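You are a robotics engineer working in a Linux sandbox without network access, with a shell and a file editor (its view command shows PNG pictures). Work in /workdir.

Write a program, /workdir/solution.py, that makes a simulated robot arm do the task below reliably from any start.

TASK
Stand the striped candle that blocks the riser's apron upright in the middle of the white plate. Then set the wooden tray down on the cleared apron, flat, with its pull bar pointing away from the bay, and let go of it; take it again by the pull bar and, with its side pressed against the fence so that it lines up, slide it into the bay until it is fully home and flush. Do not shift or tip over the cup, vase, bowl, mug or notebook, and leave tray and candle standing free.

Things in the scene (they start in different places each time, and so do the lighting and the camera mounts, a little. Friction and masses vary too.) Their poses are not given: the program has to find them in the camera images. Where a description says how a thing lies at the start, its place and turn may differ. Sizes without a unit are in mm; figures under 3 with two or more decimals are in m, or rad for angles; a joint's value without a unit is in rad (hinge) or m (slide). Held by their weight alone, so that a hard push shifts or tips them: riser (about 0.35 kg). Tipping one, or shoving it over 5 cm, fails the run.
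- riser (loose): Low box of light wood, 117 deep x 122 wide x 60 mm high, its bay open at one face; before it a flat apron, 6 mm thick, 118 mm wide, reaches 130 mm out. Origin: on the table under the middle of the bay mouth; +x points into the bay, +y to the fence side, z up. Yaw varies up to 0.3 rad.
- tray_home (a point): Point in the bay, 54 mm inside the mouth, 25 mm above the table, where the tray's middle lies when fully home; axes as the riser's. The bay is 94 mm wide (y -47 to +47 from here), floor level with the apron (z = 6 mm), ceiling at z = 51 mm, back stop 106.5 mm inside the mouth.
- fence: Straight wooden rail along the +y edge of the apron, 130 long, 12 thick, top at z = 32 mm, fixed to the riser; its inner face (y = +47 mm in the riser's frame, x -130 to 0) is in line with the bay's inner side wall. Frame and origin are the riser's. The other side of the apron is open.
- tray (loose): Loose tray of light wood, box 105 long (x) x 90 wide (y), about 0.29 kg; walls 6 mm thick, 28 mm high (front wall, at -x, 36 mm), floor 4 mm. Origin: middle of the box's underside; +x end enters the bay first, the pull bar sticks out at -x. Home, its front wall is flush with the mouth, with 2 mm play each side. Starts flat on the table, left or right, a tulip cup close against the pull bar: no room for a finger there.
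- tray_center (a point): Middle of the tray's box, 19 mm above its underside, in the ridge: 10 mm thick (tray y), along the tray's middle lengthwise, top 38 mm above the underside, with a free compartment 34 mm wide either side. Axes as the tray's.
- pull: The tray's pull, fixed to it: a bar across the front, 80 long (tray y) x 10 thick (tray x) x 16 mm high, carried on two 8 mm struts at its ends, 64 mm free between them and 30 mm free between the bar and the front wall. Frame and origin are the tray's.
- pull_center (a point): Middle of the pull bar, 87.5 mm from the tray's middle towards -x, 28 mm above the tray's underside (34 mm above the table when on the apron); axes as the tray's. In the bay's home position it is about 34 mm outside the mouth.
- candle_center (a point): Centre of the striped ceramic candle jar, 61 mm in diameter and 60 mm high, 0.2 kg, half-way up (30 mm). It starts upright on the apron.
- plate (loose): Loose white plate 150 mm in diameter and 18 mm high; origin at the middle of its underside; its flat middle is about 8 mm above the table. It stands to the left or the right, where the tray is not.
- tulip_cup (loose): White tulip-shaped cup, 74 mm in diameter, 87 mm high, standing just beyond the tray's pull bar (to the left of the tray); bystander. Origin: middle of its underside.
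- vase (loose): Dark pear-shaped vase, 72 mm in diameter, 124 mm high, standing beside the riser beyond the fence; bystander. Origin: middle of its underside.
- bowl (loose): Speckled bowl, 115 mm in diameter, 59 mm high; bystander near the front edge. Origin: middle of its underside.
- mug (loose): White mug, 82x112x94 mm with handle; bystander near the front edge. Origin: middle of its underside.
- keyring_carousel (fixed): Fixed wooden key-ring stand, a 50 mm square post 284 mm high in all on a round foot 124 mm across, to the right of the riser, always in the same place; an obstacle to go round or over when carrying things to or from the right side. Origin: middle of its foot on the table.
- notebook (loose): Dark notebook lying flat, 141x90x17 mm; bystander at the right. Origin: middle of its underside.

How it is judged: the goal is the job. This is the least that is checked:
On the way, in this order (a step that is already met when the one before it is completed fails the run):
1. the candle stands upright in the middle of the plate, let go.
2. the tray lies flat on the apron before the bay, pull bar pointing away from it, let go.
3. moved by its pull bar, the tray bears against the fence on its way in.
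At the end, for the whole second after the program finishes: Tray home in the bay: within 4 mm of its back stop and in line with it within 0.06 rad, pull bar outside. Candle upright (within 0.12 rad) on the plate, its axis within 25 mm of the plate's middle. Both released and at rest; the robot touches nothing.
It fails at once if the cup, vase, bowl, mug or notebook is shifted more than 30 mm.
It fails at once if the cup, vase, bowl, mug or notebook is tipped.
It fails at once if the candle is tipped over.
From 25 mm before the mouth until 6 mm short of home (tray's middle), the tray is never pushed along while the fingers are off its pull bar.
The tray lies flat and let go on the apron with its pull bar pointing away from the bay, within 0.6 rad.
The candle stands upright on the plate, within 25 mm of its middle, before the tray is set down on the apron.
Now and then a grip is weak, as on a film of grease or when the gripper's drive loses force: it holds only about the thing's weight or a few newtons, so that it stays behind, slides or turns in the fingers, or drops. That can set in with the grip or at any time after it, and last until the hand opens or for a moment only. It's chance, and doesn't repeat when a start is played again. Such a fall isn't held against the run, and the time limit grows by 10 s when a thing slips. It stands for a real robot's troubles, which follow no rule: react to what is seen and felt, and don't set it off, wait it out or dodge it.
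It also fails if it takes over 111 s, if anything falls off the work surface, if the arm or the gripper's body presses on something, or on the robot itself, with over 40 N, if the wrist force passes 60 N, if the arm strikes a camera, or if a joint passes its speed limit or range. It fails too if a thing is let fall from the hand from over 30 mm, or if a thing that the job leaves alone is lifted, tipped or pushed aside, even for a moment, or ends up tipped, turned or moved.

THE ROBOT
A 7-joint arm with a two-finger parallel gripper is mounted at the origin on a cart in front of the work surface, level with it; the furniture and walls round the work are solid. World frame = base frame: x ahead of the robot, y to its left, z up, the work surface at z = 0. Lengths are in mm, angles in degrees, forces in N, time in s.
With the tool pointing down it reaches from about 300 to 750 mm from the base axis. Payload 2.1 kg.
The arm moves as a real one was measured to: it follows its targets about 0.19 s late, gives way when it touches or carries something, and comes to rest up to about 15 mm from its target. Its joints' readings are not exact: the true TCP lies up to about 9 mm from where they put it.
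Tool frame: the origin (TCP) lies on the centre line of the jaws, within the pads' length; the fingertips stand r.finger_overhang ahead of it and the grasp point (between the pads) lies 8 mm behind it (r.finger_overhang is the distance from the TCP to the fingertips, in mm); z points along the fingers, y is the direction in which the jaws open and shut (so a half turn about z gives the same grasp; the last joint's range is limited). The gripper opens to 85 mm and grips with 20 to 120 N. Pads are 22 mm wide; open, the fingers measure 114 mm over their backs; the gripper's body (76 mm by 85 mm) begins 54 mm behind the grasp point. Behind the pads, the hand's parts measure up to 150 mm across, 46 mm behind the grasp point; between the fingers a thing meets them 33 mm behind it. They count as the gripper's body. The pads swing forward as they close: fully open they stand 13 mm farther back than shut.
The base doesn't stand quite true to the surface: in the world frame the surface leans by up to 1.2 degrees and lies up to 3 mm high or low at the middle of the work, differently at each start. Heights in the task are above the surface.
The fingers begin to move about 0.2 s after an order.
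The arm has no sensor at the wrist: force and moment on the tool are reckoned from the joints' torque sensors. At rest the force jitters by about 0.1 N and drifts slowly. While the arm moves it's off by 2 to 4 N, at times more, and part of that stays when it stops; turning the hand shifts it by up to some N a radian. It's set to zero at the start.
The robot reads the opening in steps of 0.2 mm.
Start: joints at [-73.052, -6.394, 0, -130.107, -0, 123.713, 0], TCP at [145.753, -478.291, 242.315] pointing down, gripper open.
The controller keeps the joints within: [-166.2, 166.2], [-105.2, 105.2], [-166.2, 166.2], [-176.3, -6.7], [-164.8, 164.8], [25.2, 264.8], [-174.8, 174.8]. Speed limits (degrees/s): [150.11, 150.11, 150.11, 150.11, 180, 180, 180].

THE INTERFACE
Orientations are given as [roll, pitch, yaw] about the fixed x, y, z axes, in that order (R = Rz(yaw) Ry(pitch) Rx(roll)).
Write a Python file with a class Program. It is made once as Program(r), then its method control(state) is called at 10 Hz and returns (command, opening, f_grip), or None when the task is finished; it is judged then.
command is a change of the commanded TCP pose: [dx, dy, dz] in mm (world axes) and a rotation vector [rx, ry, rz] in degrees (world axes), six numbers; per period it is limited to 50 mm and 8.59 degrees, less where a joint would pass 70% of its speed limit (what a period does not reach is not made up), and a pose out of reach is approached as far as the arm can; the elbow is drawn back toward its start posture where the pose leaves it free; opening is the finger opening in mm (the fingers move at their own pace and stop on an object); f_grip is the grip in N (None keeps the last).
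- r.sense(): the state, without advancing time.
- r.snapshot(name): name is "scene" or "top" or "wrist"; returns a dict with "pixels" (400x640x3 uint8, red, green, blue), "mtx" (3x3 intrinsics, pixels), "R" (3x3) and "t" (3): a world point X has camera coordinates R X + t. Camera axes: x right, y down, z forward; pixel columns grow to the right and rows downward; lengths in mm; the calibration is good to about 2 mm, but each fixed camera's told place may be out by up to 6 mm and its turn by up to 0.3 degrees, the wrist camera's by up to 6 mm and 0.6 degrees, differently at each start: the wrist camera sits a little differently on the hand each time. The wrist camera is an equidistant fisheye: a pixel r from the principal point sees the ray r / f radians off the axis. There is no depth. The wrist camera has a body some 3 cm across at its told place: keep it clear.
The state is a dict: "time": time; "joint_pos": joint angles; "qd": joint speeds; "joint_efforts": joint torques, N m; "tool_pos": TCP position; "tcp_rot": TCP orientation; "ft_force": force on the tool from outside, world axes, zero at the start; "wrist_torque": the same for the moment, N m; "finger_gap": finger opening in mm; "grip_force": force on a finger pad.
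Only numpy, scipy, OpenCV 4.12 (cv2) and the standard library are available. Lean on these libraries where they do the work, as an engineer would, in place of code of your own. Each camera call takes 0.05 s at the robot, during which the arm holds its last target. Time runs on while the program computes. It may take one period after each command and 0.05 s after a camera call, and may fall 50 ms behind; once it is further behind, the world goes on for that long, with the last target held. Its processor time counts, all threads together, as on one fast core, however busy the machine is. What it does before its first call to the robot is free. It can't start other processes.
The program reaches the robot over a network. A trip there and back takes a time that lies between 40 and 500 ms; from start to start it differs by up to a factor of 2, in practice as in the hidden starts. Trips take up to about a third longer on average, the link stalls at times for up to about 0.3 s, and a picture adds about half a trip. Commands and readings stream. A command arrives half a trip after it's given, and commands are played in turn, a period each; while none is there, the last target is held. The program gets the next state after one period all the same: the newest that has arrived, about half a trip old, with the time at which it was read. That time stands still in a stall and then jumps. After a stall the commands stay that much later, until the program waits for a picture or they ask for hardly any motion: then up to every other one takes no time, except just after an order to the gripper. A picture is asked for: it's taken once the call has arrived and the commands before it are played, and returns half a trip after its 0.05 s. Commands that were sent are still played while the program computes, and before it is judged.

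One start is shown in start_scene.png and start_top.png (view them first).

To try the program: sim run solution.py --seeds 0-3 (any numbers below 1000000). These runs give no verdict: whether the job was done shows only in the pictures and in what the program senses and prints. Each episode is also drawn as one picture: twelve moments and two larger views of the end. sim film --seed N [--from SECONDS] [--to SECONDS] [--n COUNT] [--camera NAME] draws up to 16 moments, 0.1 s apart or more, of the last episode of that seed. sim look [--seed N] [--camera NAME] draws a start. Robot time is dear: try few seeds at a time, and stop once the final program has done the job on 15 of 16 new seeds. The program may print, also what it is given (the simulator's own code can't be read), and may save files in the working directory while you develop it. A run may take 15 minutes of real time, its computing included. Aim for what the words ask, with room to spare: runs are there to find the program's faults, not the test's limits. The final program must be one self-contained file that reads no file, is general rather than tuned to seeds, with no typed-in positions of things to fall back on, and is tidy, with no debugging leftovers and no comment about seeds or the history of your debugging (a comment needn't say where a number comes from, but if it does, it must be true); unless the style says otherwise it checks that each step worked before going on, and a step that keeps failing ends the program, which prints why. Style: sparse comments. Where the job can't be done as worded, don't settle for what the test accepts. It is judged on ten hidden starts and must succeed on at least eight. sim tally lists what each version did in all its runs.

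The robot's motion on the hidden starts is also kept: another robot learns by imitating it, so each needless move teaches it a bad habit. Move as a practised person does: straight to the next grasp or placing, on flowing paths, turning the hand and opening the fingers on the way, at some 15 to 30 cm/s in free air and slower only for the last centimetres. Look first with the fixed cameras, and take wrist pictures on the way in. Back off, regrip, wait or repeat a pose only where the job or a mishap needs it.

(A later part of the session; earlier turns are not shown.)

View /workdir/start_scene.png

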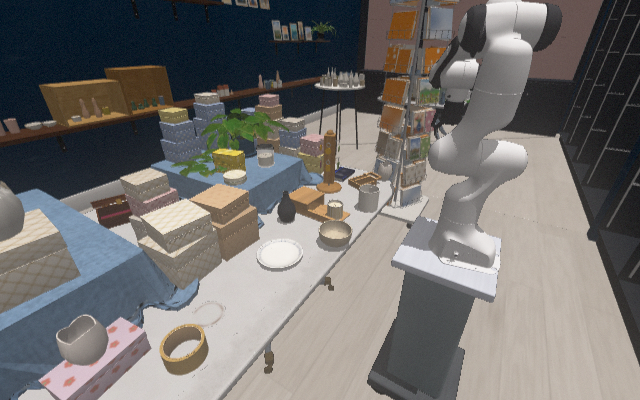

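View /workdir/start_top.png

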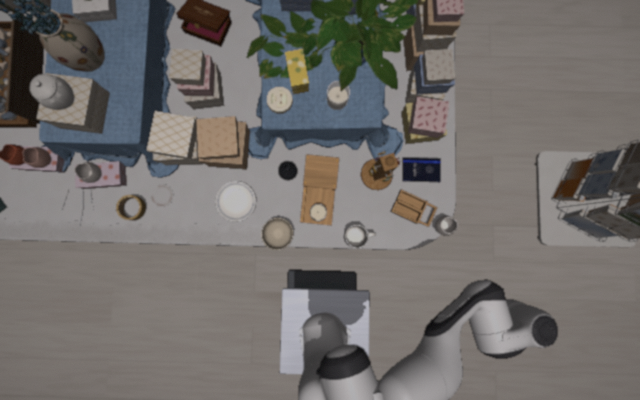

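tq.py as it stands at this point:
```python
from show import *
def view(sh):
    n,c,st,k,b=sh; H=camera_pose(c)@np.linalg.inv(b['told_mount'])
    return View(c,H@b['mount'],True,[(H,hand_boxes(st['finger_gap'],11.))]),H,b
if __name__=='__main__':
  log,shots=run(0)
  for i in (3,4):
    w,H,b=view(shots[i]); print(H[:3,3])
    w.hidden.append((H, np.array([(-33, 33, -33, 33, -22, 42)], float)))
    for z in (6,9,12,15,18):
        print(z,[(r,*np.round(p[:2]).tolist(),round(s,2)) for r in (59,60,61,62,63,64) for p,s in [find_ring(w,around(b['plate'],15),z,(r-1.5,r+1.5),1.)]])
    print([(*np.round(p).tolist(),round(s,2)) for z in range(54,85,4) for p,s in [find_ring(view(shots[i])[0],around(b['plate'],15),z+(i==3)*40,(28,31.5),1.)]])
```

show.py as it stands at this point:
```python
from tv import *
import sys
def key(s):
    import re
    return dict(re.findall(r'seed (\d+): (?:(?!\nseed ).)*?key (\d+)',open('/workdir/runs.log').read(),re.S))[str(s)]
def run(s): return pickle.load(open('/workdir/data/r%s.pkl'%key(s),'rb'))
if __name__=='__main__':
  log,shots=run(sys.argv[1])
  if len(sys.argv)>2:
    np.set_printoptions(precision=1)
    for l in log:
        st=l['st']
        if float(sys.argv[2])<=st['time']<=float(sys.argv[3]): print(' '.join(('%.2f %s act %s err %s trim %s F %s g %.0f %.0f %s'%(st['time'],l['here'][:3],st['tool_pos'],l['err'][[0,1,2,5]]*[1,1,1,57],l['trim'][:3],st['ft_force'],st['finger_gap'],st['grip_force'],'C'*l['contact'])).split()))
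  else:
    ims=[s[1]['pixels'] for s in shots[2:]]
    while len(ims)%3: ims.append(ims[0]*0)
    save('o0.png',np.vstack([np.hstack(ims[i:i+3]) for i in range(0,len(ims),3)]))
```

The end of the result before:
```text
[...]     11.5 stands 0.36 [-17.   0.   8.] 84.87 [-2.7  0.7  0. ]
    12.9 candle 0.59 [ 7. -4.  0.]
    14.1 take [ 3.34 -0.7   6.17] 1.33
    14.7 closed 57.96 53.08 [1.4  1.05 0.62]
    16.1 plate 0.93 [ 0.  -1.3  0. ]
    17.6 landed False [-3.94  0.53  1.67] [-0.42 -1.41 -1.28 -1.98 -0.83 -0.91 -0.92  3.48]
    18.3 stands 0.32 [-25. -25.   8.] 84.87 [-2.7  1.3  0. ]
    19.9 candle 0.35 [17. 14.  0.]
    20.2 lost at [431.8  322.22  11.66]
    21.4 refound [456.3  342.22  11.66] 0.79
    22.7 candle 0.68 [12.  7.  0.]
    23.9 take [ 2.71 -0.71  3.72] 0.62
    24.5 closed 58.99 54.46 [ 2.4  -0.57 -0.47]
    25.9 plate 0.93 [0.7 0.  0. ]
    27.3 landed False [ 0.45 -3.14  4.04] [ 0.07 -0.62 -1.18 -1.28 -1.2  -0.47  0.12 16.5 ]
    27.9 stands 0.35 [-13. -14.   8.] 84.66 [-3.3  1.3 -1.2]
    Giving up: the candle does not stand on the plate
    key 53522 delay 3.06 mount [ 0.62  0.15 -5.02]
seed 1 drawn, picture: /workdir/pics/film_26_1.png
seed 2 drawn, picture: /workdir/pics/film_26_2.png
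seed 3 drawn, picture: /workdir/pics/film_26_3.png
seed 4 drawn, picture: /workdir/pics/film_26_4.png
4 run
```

```bash
cd /workdir; cat > tc.py <<'E'
from tq import *
ims=[];ch=[]
for s in (1,2,3,4):
    log,shots=run(s)
    for i in (2,4,5):
        w,H,b=view(shots[i]); p=w.rgb[130:370,210:450]; ims.append(p)
        c=cv2.GaussianBlur(w.rgb,(0,0),.8)[130:370,210:450]; c=np.log((c[...,0]+c[...,1]+20)/(2*c[...,2]+20)); ch.append(np.repeat(np.clip(60+c[...,None]*500,0,255),3,2))
save('o0.png',cv2.resize(np.vstack([np.hstack(ims[i:i+3]+ch[i:i+3]) for i in range(0,12,3)]).astype('u1'),None,fx=1.35,fy=1.35))
E
python3 tc.py; python3 show.py 2 30.4 32.6;  python3 show.py 2 35.5 37.3; python3 show.py 2 41.2 45.5;
```

View /workdir/o0.png

```text
30.49 [ 474.6 -307.3 121.2] act [ 476.2 -305.2 123.3] err [-1.5 -2. 1.7 -0.3] trim [-0.7 0.5 -2.8] F [-0.6 -1. -0. ] g 30 0
30.58 [ 474. -307.6 113.8] act [ 476.5 -304.8 123.2] err [-1.7 -2.4 1.8 -0.3] trim [-1. 0. -2.5] F [-0.4 -1. -0.3] g 30 0
30.63 [ 472.6 -308.5 102. ] act [ 476.5 -304.7 123.2] err [-1.7 -2.5 1.8 -0.3] trim [-1.3 -0.3 -2.3] F [-0.7 -1.1 -0.2] g 30 0
30.63 [ 470.5 -309.7 87.6] act [ 476.5 -304.7 123.2] err [-1.8 -2.5 1.2 -0.3] trim [-1.3 -0.3 -2.3] F [-0.7 -1.1 -0.2] g 30 0
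30.89 [ 468.8 -310.7 72.5] act [ 475.4 -304.4 119. ] err [-0.8 -2.9 2.6 -0.4] trim [-1.3 -0.6 -2.3] F [-0.1 -0.8 1.5] g 30 0
31.00 [ 468. -311.2 57.6] act [ 474.4 -305. 112. ] err [-0.3 -2.6 2.6 -0.3] trim [-1.3 -0.7 -2.3] F [-0.5 -1.2 0.6] g 30 0
31.05 [ 467.9 -311.2 44.3] act [ 473.8 -305.4 109.1] err [-1.1 -3. -5.8 -0.3] trim [-1.3 -0.8 -2.3] F [ 0.9 -0.7 -0. ] g 30 0
31.18 [ 467.9 -311.2 34.8] act [ 473.2 -306.4 102.7] err [ -2.4 -3.1 -13.5 -0.2] trim [-1.3 -0.8 -2.3] F [-0.3 -0.6 0.5] g 30 0
31.29 [ 467.9 -311.2 28.6] act [ 471.6 -307.9 93.7] err [ -2.6 -2.6 -19.6 -0.1] trim [-1.3 -0.9 -2.3] F [ 0.3 -0.5 1.5] g 30 0
31.38 [ 467.9 -311.2 23.7] act [ 469.3 -309.5 82.5] err [ -1.2 -1.6 -23.3 -0. ] trim [-1.3 -0.9 -2.3] F [ 0.1 -0.3 0.9] g 30 0
31.48 [ 467.9 -311.2 19.5] act [ 467.2 -310.8 69.2] err [ 0.7 -0.4 -23.4 0. ] trim [-1.2 -0.9 -2.3] F [ 0.5 -0.5 0.4] g 30 0
31.60 [ 467.9 -311.2 17.1] act [ 465.8 -311.8 50.6] err [ 2.1 0.6 -14.7 0.1] trim [-1.2 -0.9 -2.3] F [ 0.1 -0.6 0.1] g 30 0
31.68 [ 467.9 -311.2 16.5] act [ 465.5 -311.9 40.9] err [ 2.4 0.6 -11.6 0.1] trim [-1. -0.8 -2.3] F [-0.5 -1.1 1.1] g 30 0
31.79 [ 467.9 -311.2 16.5] act [ 465.3 -311.6 30.1] err [ 2.6 0.3 -5.8 0.1] trim [-0.8 -0.8 -2.3] F [ 0.2 -0.2 -0.5] g 30 0 C
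31.88 [ 467.9 -311.2 16.5] act [ 465.2 -311.2 25.1] err [ 2.7 -0.1 -5.1 0.1] trim [-0.5 -0.8 -2.3] F [-0.6 0.3 -0.1] g 30 0 C
31.98 [ 467.9 -311.2 16.5] act [ 465.3 -310.8 20.5] err [ 2.6 -0.5 -3.1 0.1] trim [-0.2 -0.9 -2.5] F [-0.5 -0.6 -0.5] g 30 0 C
32.08 [ 467.9 -311.2 16.5] act [ 465.4 -310.6 17.7] err [ 2.5 -0.6 -1.2 0.1] trim [ 0. -0.9 -2.6] F [-0.4 -0.7 -0.5] g 30 0 C
32.21 [ 467.9 -311.2 16.5] act [ 465.9 -310. 15.9] err [ 2. -1.2 0.6 0. ] trim [ 0. -1.1 -2.5] F [-0.3 -0.7 -0.1] g 30 0 C
32.30 [ 467.9 -311.2 16.5] act [ 466.3 -309.4 15.7] err [ 1.5 -1.8 0.8 -0. ] trim [ 0. -1.4 -2.3] F [-0. -0.4 -0.1] g 30 0 C
32.37 [ 467.9 -311.2 16.5] act [ 466.7 -309.1 15.7] err [ 1.2 -2.1 0.8 -0.1] trim [ 0. -1.7 -2.2] F [ 0.1 -0.8 -0.1] g 30 0 C
32.48 [ 467.9 -311.2 16.5] act [ 467. -309.1 15.7] err [ 0.9 -2.1 0.8 -0.2] trim [ 0. -1.8 -2.2] F [-1. -1. 0.] g 19 0 C
35.60 [499.5 84.4 47.3] act [494.1 76.9 132.2] err [ 3.7 5.2 -14.3 0.7] trim [-0.5 -2.3 -1.9] F [ 1.1 0.4 -2.9] g 9 70
35.69 [499.5 84.4 39. ] act [496.9 82. 124.1] err [ 2.2 1.9 -23. 0. ] trim [-0.5 -2.3 -1.9] F [ 1. 1.8 -2.2] g 9 70
35.79 [499.5 84.4 34.3] act [498.7 84.1 110.2] err [ 0.7 0.3 -29.1 -0.5] trim [-0.5 -2.3 -1.9] F [-0.3 1.7 -0.5] g 9 70
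35.91 [499.5 84.4 30.8] act [500.3 83.3 88.6] err [ -0.9 1.1 -26. -0.4] trim [-0.5 -2.3 -1.9] F [ 1.2 1.1 -3.2] g 9 70
36.01 [499.5 84.4 27.3] act [500.2 82. 68.4] err [ -0.8 2.4 -19.7 -0.3] trim [-0.5 -2.3 -1.9] F [ 0.3 1.6 -3.4] g 9 70
36.10 [499.5 84.4 23.8] act [499. 81.5 52.5] err [ 0.5 2.9 -12.6 -0.2] trim [-0.5 -2.1 -1.9] F [-1. 0.8 -3.7] g 9 70
36.18 [499.5 84.4 20.4] act [498.2 81.7 42.2] err [ 1.2 2.7 -7.3 -0.2] trim [-0.4 -1.9 -1.9] F [-0.4 0.2 -3.7] g 9 70 C
36.30 [499.5 84.4 17.2] act [497.9 82.4 33.8] err [ 1.6 2. -2.6 -0.2] trim [-0.2 -1.7 -1.9] F [-0. 1. -3.8] g 9 70 C
36.38 [499.5 84.4 15.2] act [497.7 82.6 30.6] err [ 1.8 1.8 -2.9 -0.2] trim [-0.1 -1.5 -1.9] F [-1.6 0.6 -3.1] g 9 70 C
36.49 [499.5 84.4 29.6] act [497.5 82.6 27.6] err [ 1.9 1.8 2. -0.2] trim [-0.1 -1.5 -1.9] F [-2.2 0.3 0.6] g 9 70
36.59 [499.5 84.4 29.6] act [499. 82.6 27.3] err [ 0.5 1.7 2.3 -0.2] trim [-0.1 -1.5 -1.9] F [-0.7 -0.3 -0.9] g 9 70
36.69 [499.5 84.4 29.6] act [499.7 82.6 27.1] err [-0.2 1.7 2.5 -0.3] trim [-0.1 -1.5 -1.9] F [-2.5 -0.1 4.3] g 9 71
36.74 [499.5 84.4 30.3] act [499.9 82.7 27.1] err [-0.4 1.7 2.5 -0.3] trim [-0.1 -1.5 -1.9] F [-2. -0. 4.6] g 9 71
36.89 [499.5 84.4 33.7] act [500.4 82.8 27.1] err [-1. 1.6 2.5 -0.4] trim [-0.1 -1.5 -1.9] F [-2. -0.2 5.6] g 9 71
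37.00 [499.4 84.4 41.9] act [500.5 82.8 27.1] err [-1.1 1.6 2.5 -0.4] trim [-0.1 -1.5 -1.9] F [-2. -0.2 5.6] g 9 71
37.06 [499.2 84.5 54.4] act [500.5 82.9 27.2] err [-1. 1.5 2.4 -0.2] trim [-0.1 -1.5 -1.9] F [-0.1 -0.2 1.3] g 9 71
37.18 [498.5 84.6 67.4] act [499.4 82.9 27.3] err [0.1 1.5 2.9 0.1] trim [-0.1 -1.3 -1.4] F [ 0.7 0.7 -0.1] g 21 0
37.30 [497.1 85. 76.5] act [499.5 82.8 28. ] err [-0. 1.6 5.3 0.1] trim [-0.1 -1.1 -1.4] F [ 0.4 1.4 -0.2] g 25 0
41.26 [426.7 100.7 33.5] act [425.7 101.7 33.6] err [ 0.8 -1.4 -0.1 -0. ] trim [ 0.9 1.6 -1. ] F [ 0.2 -1.6 0.6] g 9 31 C
41.37 [427.7 102.2 33.5] act [425.8 102.1 33.6] err [ 0.7 -1.8 -0.1 -0.2] trim [ 0.9 1.3 -1. ] F [-0.4 -2.1 -0.1] g 9 31 C
41.45 [429.3 104.5 33.5] act [425.8 102.1 33.6] err [ 0.7 -1.8 -0.1 -0.2] trim [ 1. 1.1 -1. ] F [-0.5 -2.2 0.2] g 9 31 C
41.53 [431.1 107. 33.5] act [425.8 102.2 33.6] err [ 0.7 -1.8 -0.1 -0.3] trim [ 1. 0.9 -1. ] F [-0.3 -2.3 -0.1] g 9 31 C
41.67 [433.4 108.7 33.5] act [425.8 102.3 33.6] err [ 0.9 -1.6 -0.1 -0.3] trim [ 1.1 0.8 -1. ] F [-0.5 -2.4 -0.6] g 9 31 C
41.77 [436. 109. 33.5] act [426.6 103.6 33.7] err [ 1. -1.6 -0.1 -0.3] trim [ 1.3 0.7 -1. ] F [-2.3 -2.5 -0.3] g 9 31 C
41.85 [437.7 108.8 33.6] act [428. 105.9 33.7] err [ 1.1 -1.6 -0.2 -0.4] trim [ 1.4 0.6 -1. ] F [-1.6 -2.2 -0.6] g 9 31 C
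41.92 [438.2 108.7 33.6] act [429.3 107.9 33.7] err [ 1.6 -1.2 -0.2 -0.3] trim [ 1.5 0.5 -1. ] F [-2. -1.4 -0. ] g 9 31 C
42.07 [438.8 108.6 33.6] act [431.8 110.5 33.8] err [ 1.6 -1.7 -0.2 -0.1] trim [ 1.5 0.5 -1. ] F [-2.4 -1.6 0.7] g 9 32 C
42.61 [441.7 107.9 33.6] act [436.7 110.3 33.8] err [ 1.5 -1.7 -0.2 -0. ] trim [ 1.8 0.2 -1. ] F [-1.4 -1.5 1.4] g 9 31 C
42.66 [447.6 106.7 33.6] act [436.7 110.3 33.8] err [ 1.4 -1.7 -0.2 -0. ] trim [ 2. -0. -1.] F [-1.5 -1.5 1.4] g 9 31 C
42.80 [454.8 105.2 33.6] act [436.7 110.3 33.8] err [ 1.5 -1.7 -0.2 -0. ] trim [ 2.1 -0.2 -1. ] F [-1.5 -1.4 1.4] g 9 31 C
42.90 [462.3 103.6 33.6] act [437.3 110.2 33.8] err [ 1.4 -1.6 -0.2 -0. ] trim [ 2.2 -0.3 -1. ] F [-2.7 -1.5 1.4] g 9 31 C
42.94 [469.8 102. 33.7] act [438.3 110. 33.8] err [ 3.1 -2. -0.2 -0. ] trim [ 2.2 -0.4 -1. ] F [-3. -1.5 0.6] g 9 31 C
43.11 [477.2 100.5 33.7] act [447.8 107.8 33.8] err [-0.9 -1. -0.2 0.2] trim [ 2.1 -0.5 -1. ] F [-3.1 -0.3 -0.5] g 9 31 C
43.19 [484.7 98.9 33.7] act [454.6 106. 33.8] err [-0.6 -0.7 -0.1 0.2] trim [ 2.1 -0.5 -1. ] F [-2.1 -1.2 -0.5] g 9 31 C
43.29 [492.1 97.3 33.8] act [463.1 103.8 33.7] err [-1.7 -0. -0.1 0.2] trim [ 2.1 -0.5 -1. ] F [-2.4 -1.3 0. ] g 9 31 C
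43.39 [499.6 95.8 33.8] act [471.2 101.7 33.7] err [-2.2 0.5 -0.1 0.2] trim [ 2.2 -0.5 -1. ] F [-1.1 0. 1.3] g 9 31 C
43.49 [507. 94.2 33.8] act [478.8 99.7 33.7] err [-2.4 0.9 -0. 0.3] trim [ 2.1 -0.5 -1. ] F [-1.7 -1.1 0.7] g 9 31 C
43.59 [514.5 92.6 33.8] act [486.1 97.9 33.7] err [-2.3 1.2 0. 0.3] trim [ 2.1 -0.4 -1. ] F [-1.8 -0.2 0.2] g 9 31 C
43.68 [521.9 91. 33.9] act [492.8 96.2 33.7] err [-1.5 1.3 0. 0.3] trim [ 2.1 -0.4 -1. ] F [-2.5 -1.1 -0.2] g 9 31 C
43.73 [529.4 89.5 33.9] act [496.4 95.2 33.7] err [2.3 0.7 0.1 0.3] trim [ 2.1 -0.3 -1. ] F [-1.7 -0.7 0.8] g 9 31 C
43.80 [536.3 88. 33.9] act [501.3 94. 33.7] err [4.9 0.4 0.1 0.2] trim [ 2.1 -0.3 -1. ] F [-1.7 -1.4 0.6] g 9 31 C
44.00 [541.5 86.9 33.9] act [516. 90.2 33.7] err [-2.3 2.5 0.1 0.3] trim [ 2.2 -0.2 -1. ] F [-2.5 -1.6 -0.5] g 9 31 C
44.09 [544.5 86.3 34. ] act [522.6 88.6 33.7] err [-1.5 2.7 0.2 0.3] trim [ 2.2 -0.1 -1. ] F [-1.5 -2.5 -0.7] g 9 31 C
44.19 [546.6 85.9 34. ] act [529.3 86.7 33.7] err [-0.7 2.9 0.2 0.3] trim [ 2.2 0.1 -1. ] F [-1.5 -1.9 -0.2] g 9 31 C
44.30 [548.4 85.5 34. ] act [535.3 85.1 33.7] err [0.3 3.1 0.2 0.3] trim [ 2.2 0.2 -1. ] F [-2.6 -2. 0. ] g 9 31 C
44.40 [549.4 85.3 34. ] act [540.1 83.8 33.7] err [0.8 3.2 0.2 0.3] trim [ 2.2 0.5 -1. ] F [-2.7 -1.7 -1. ] g 9 31 C
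44.50 [549.7 85.2 34. ] act [543.5 83. 33.7] err [0.7 3.4 0.2 0.3] trim [ 2.3 0.9 -1. ] F [-2.5 -2.8 0. ] g 9 31 C
44.60 [549.7 85.2 34. ] act [545.6 82.4 33.7] err [1.3 2.3 0.3 0.2] trim [ 2.3 0.9 -1. ] F [-2.4 -1.4 -0.5] g 9 31 C
45.13 [549.7 85.2 34. ] act [548.5 83. 33.7] err [1.2 2.2 0.3 0.2] trim [ 2.5 1.3 -1. ] F [-2.9 -1.1 -0.1] g 9 31 C
45.23 [549.7 85.2 34. ] act [548.5 82.9 33.7] err [1.2 2.2 0.3 0.2] trim [ 2.7 1.7 -1. ] F [-3. -1.2 -0. ] g 9 31 C
45.33 [549.7 85.2 34.5] act [548.5 82.9 33.7] err [1.2 2.2 0.3 0.2] trim [ 2.8 1.9 -1. ] F [-3. -1.1 -0.1] g 9 31
45.42 [549.7 85.2 37.3] act [548.5 83. 33.7] err [1.2 2.2 0.3 0.2] trim [ 2.9 2.1 -1. ] F [-2.9 -1.1 -0. ] g 9 31
45.49 [549.7 85.2 43.8] act [548.6 83. 33.7] err [1.1 2.2 0.2 0.2] trim [ 3. 2.4 -1. ] F [-1.9 -0.6 -0.2] g 13 0
```

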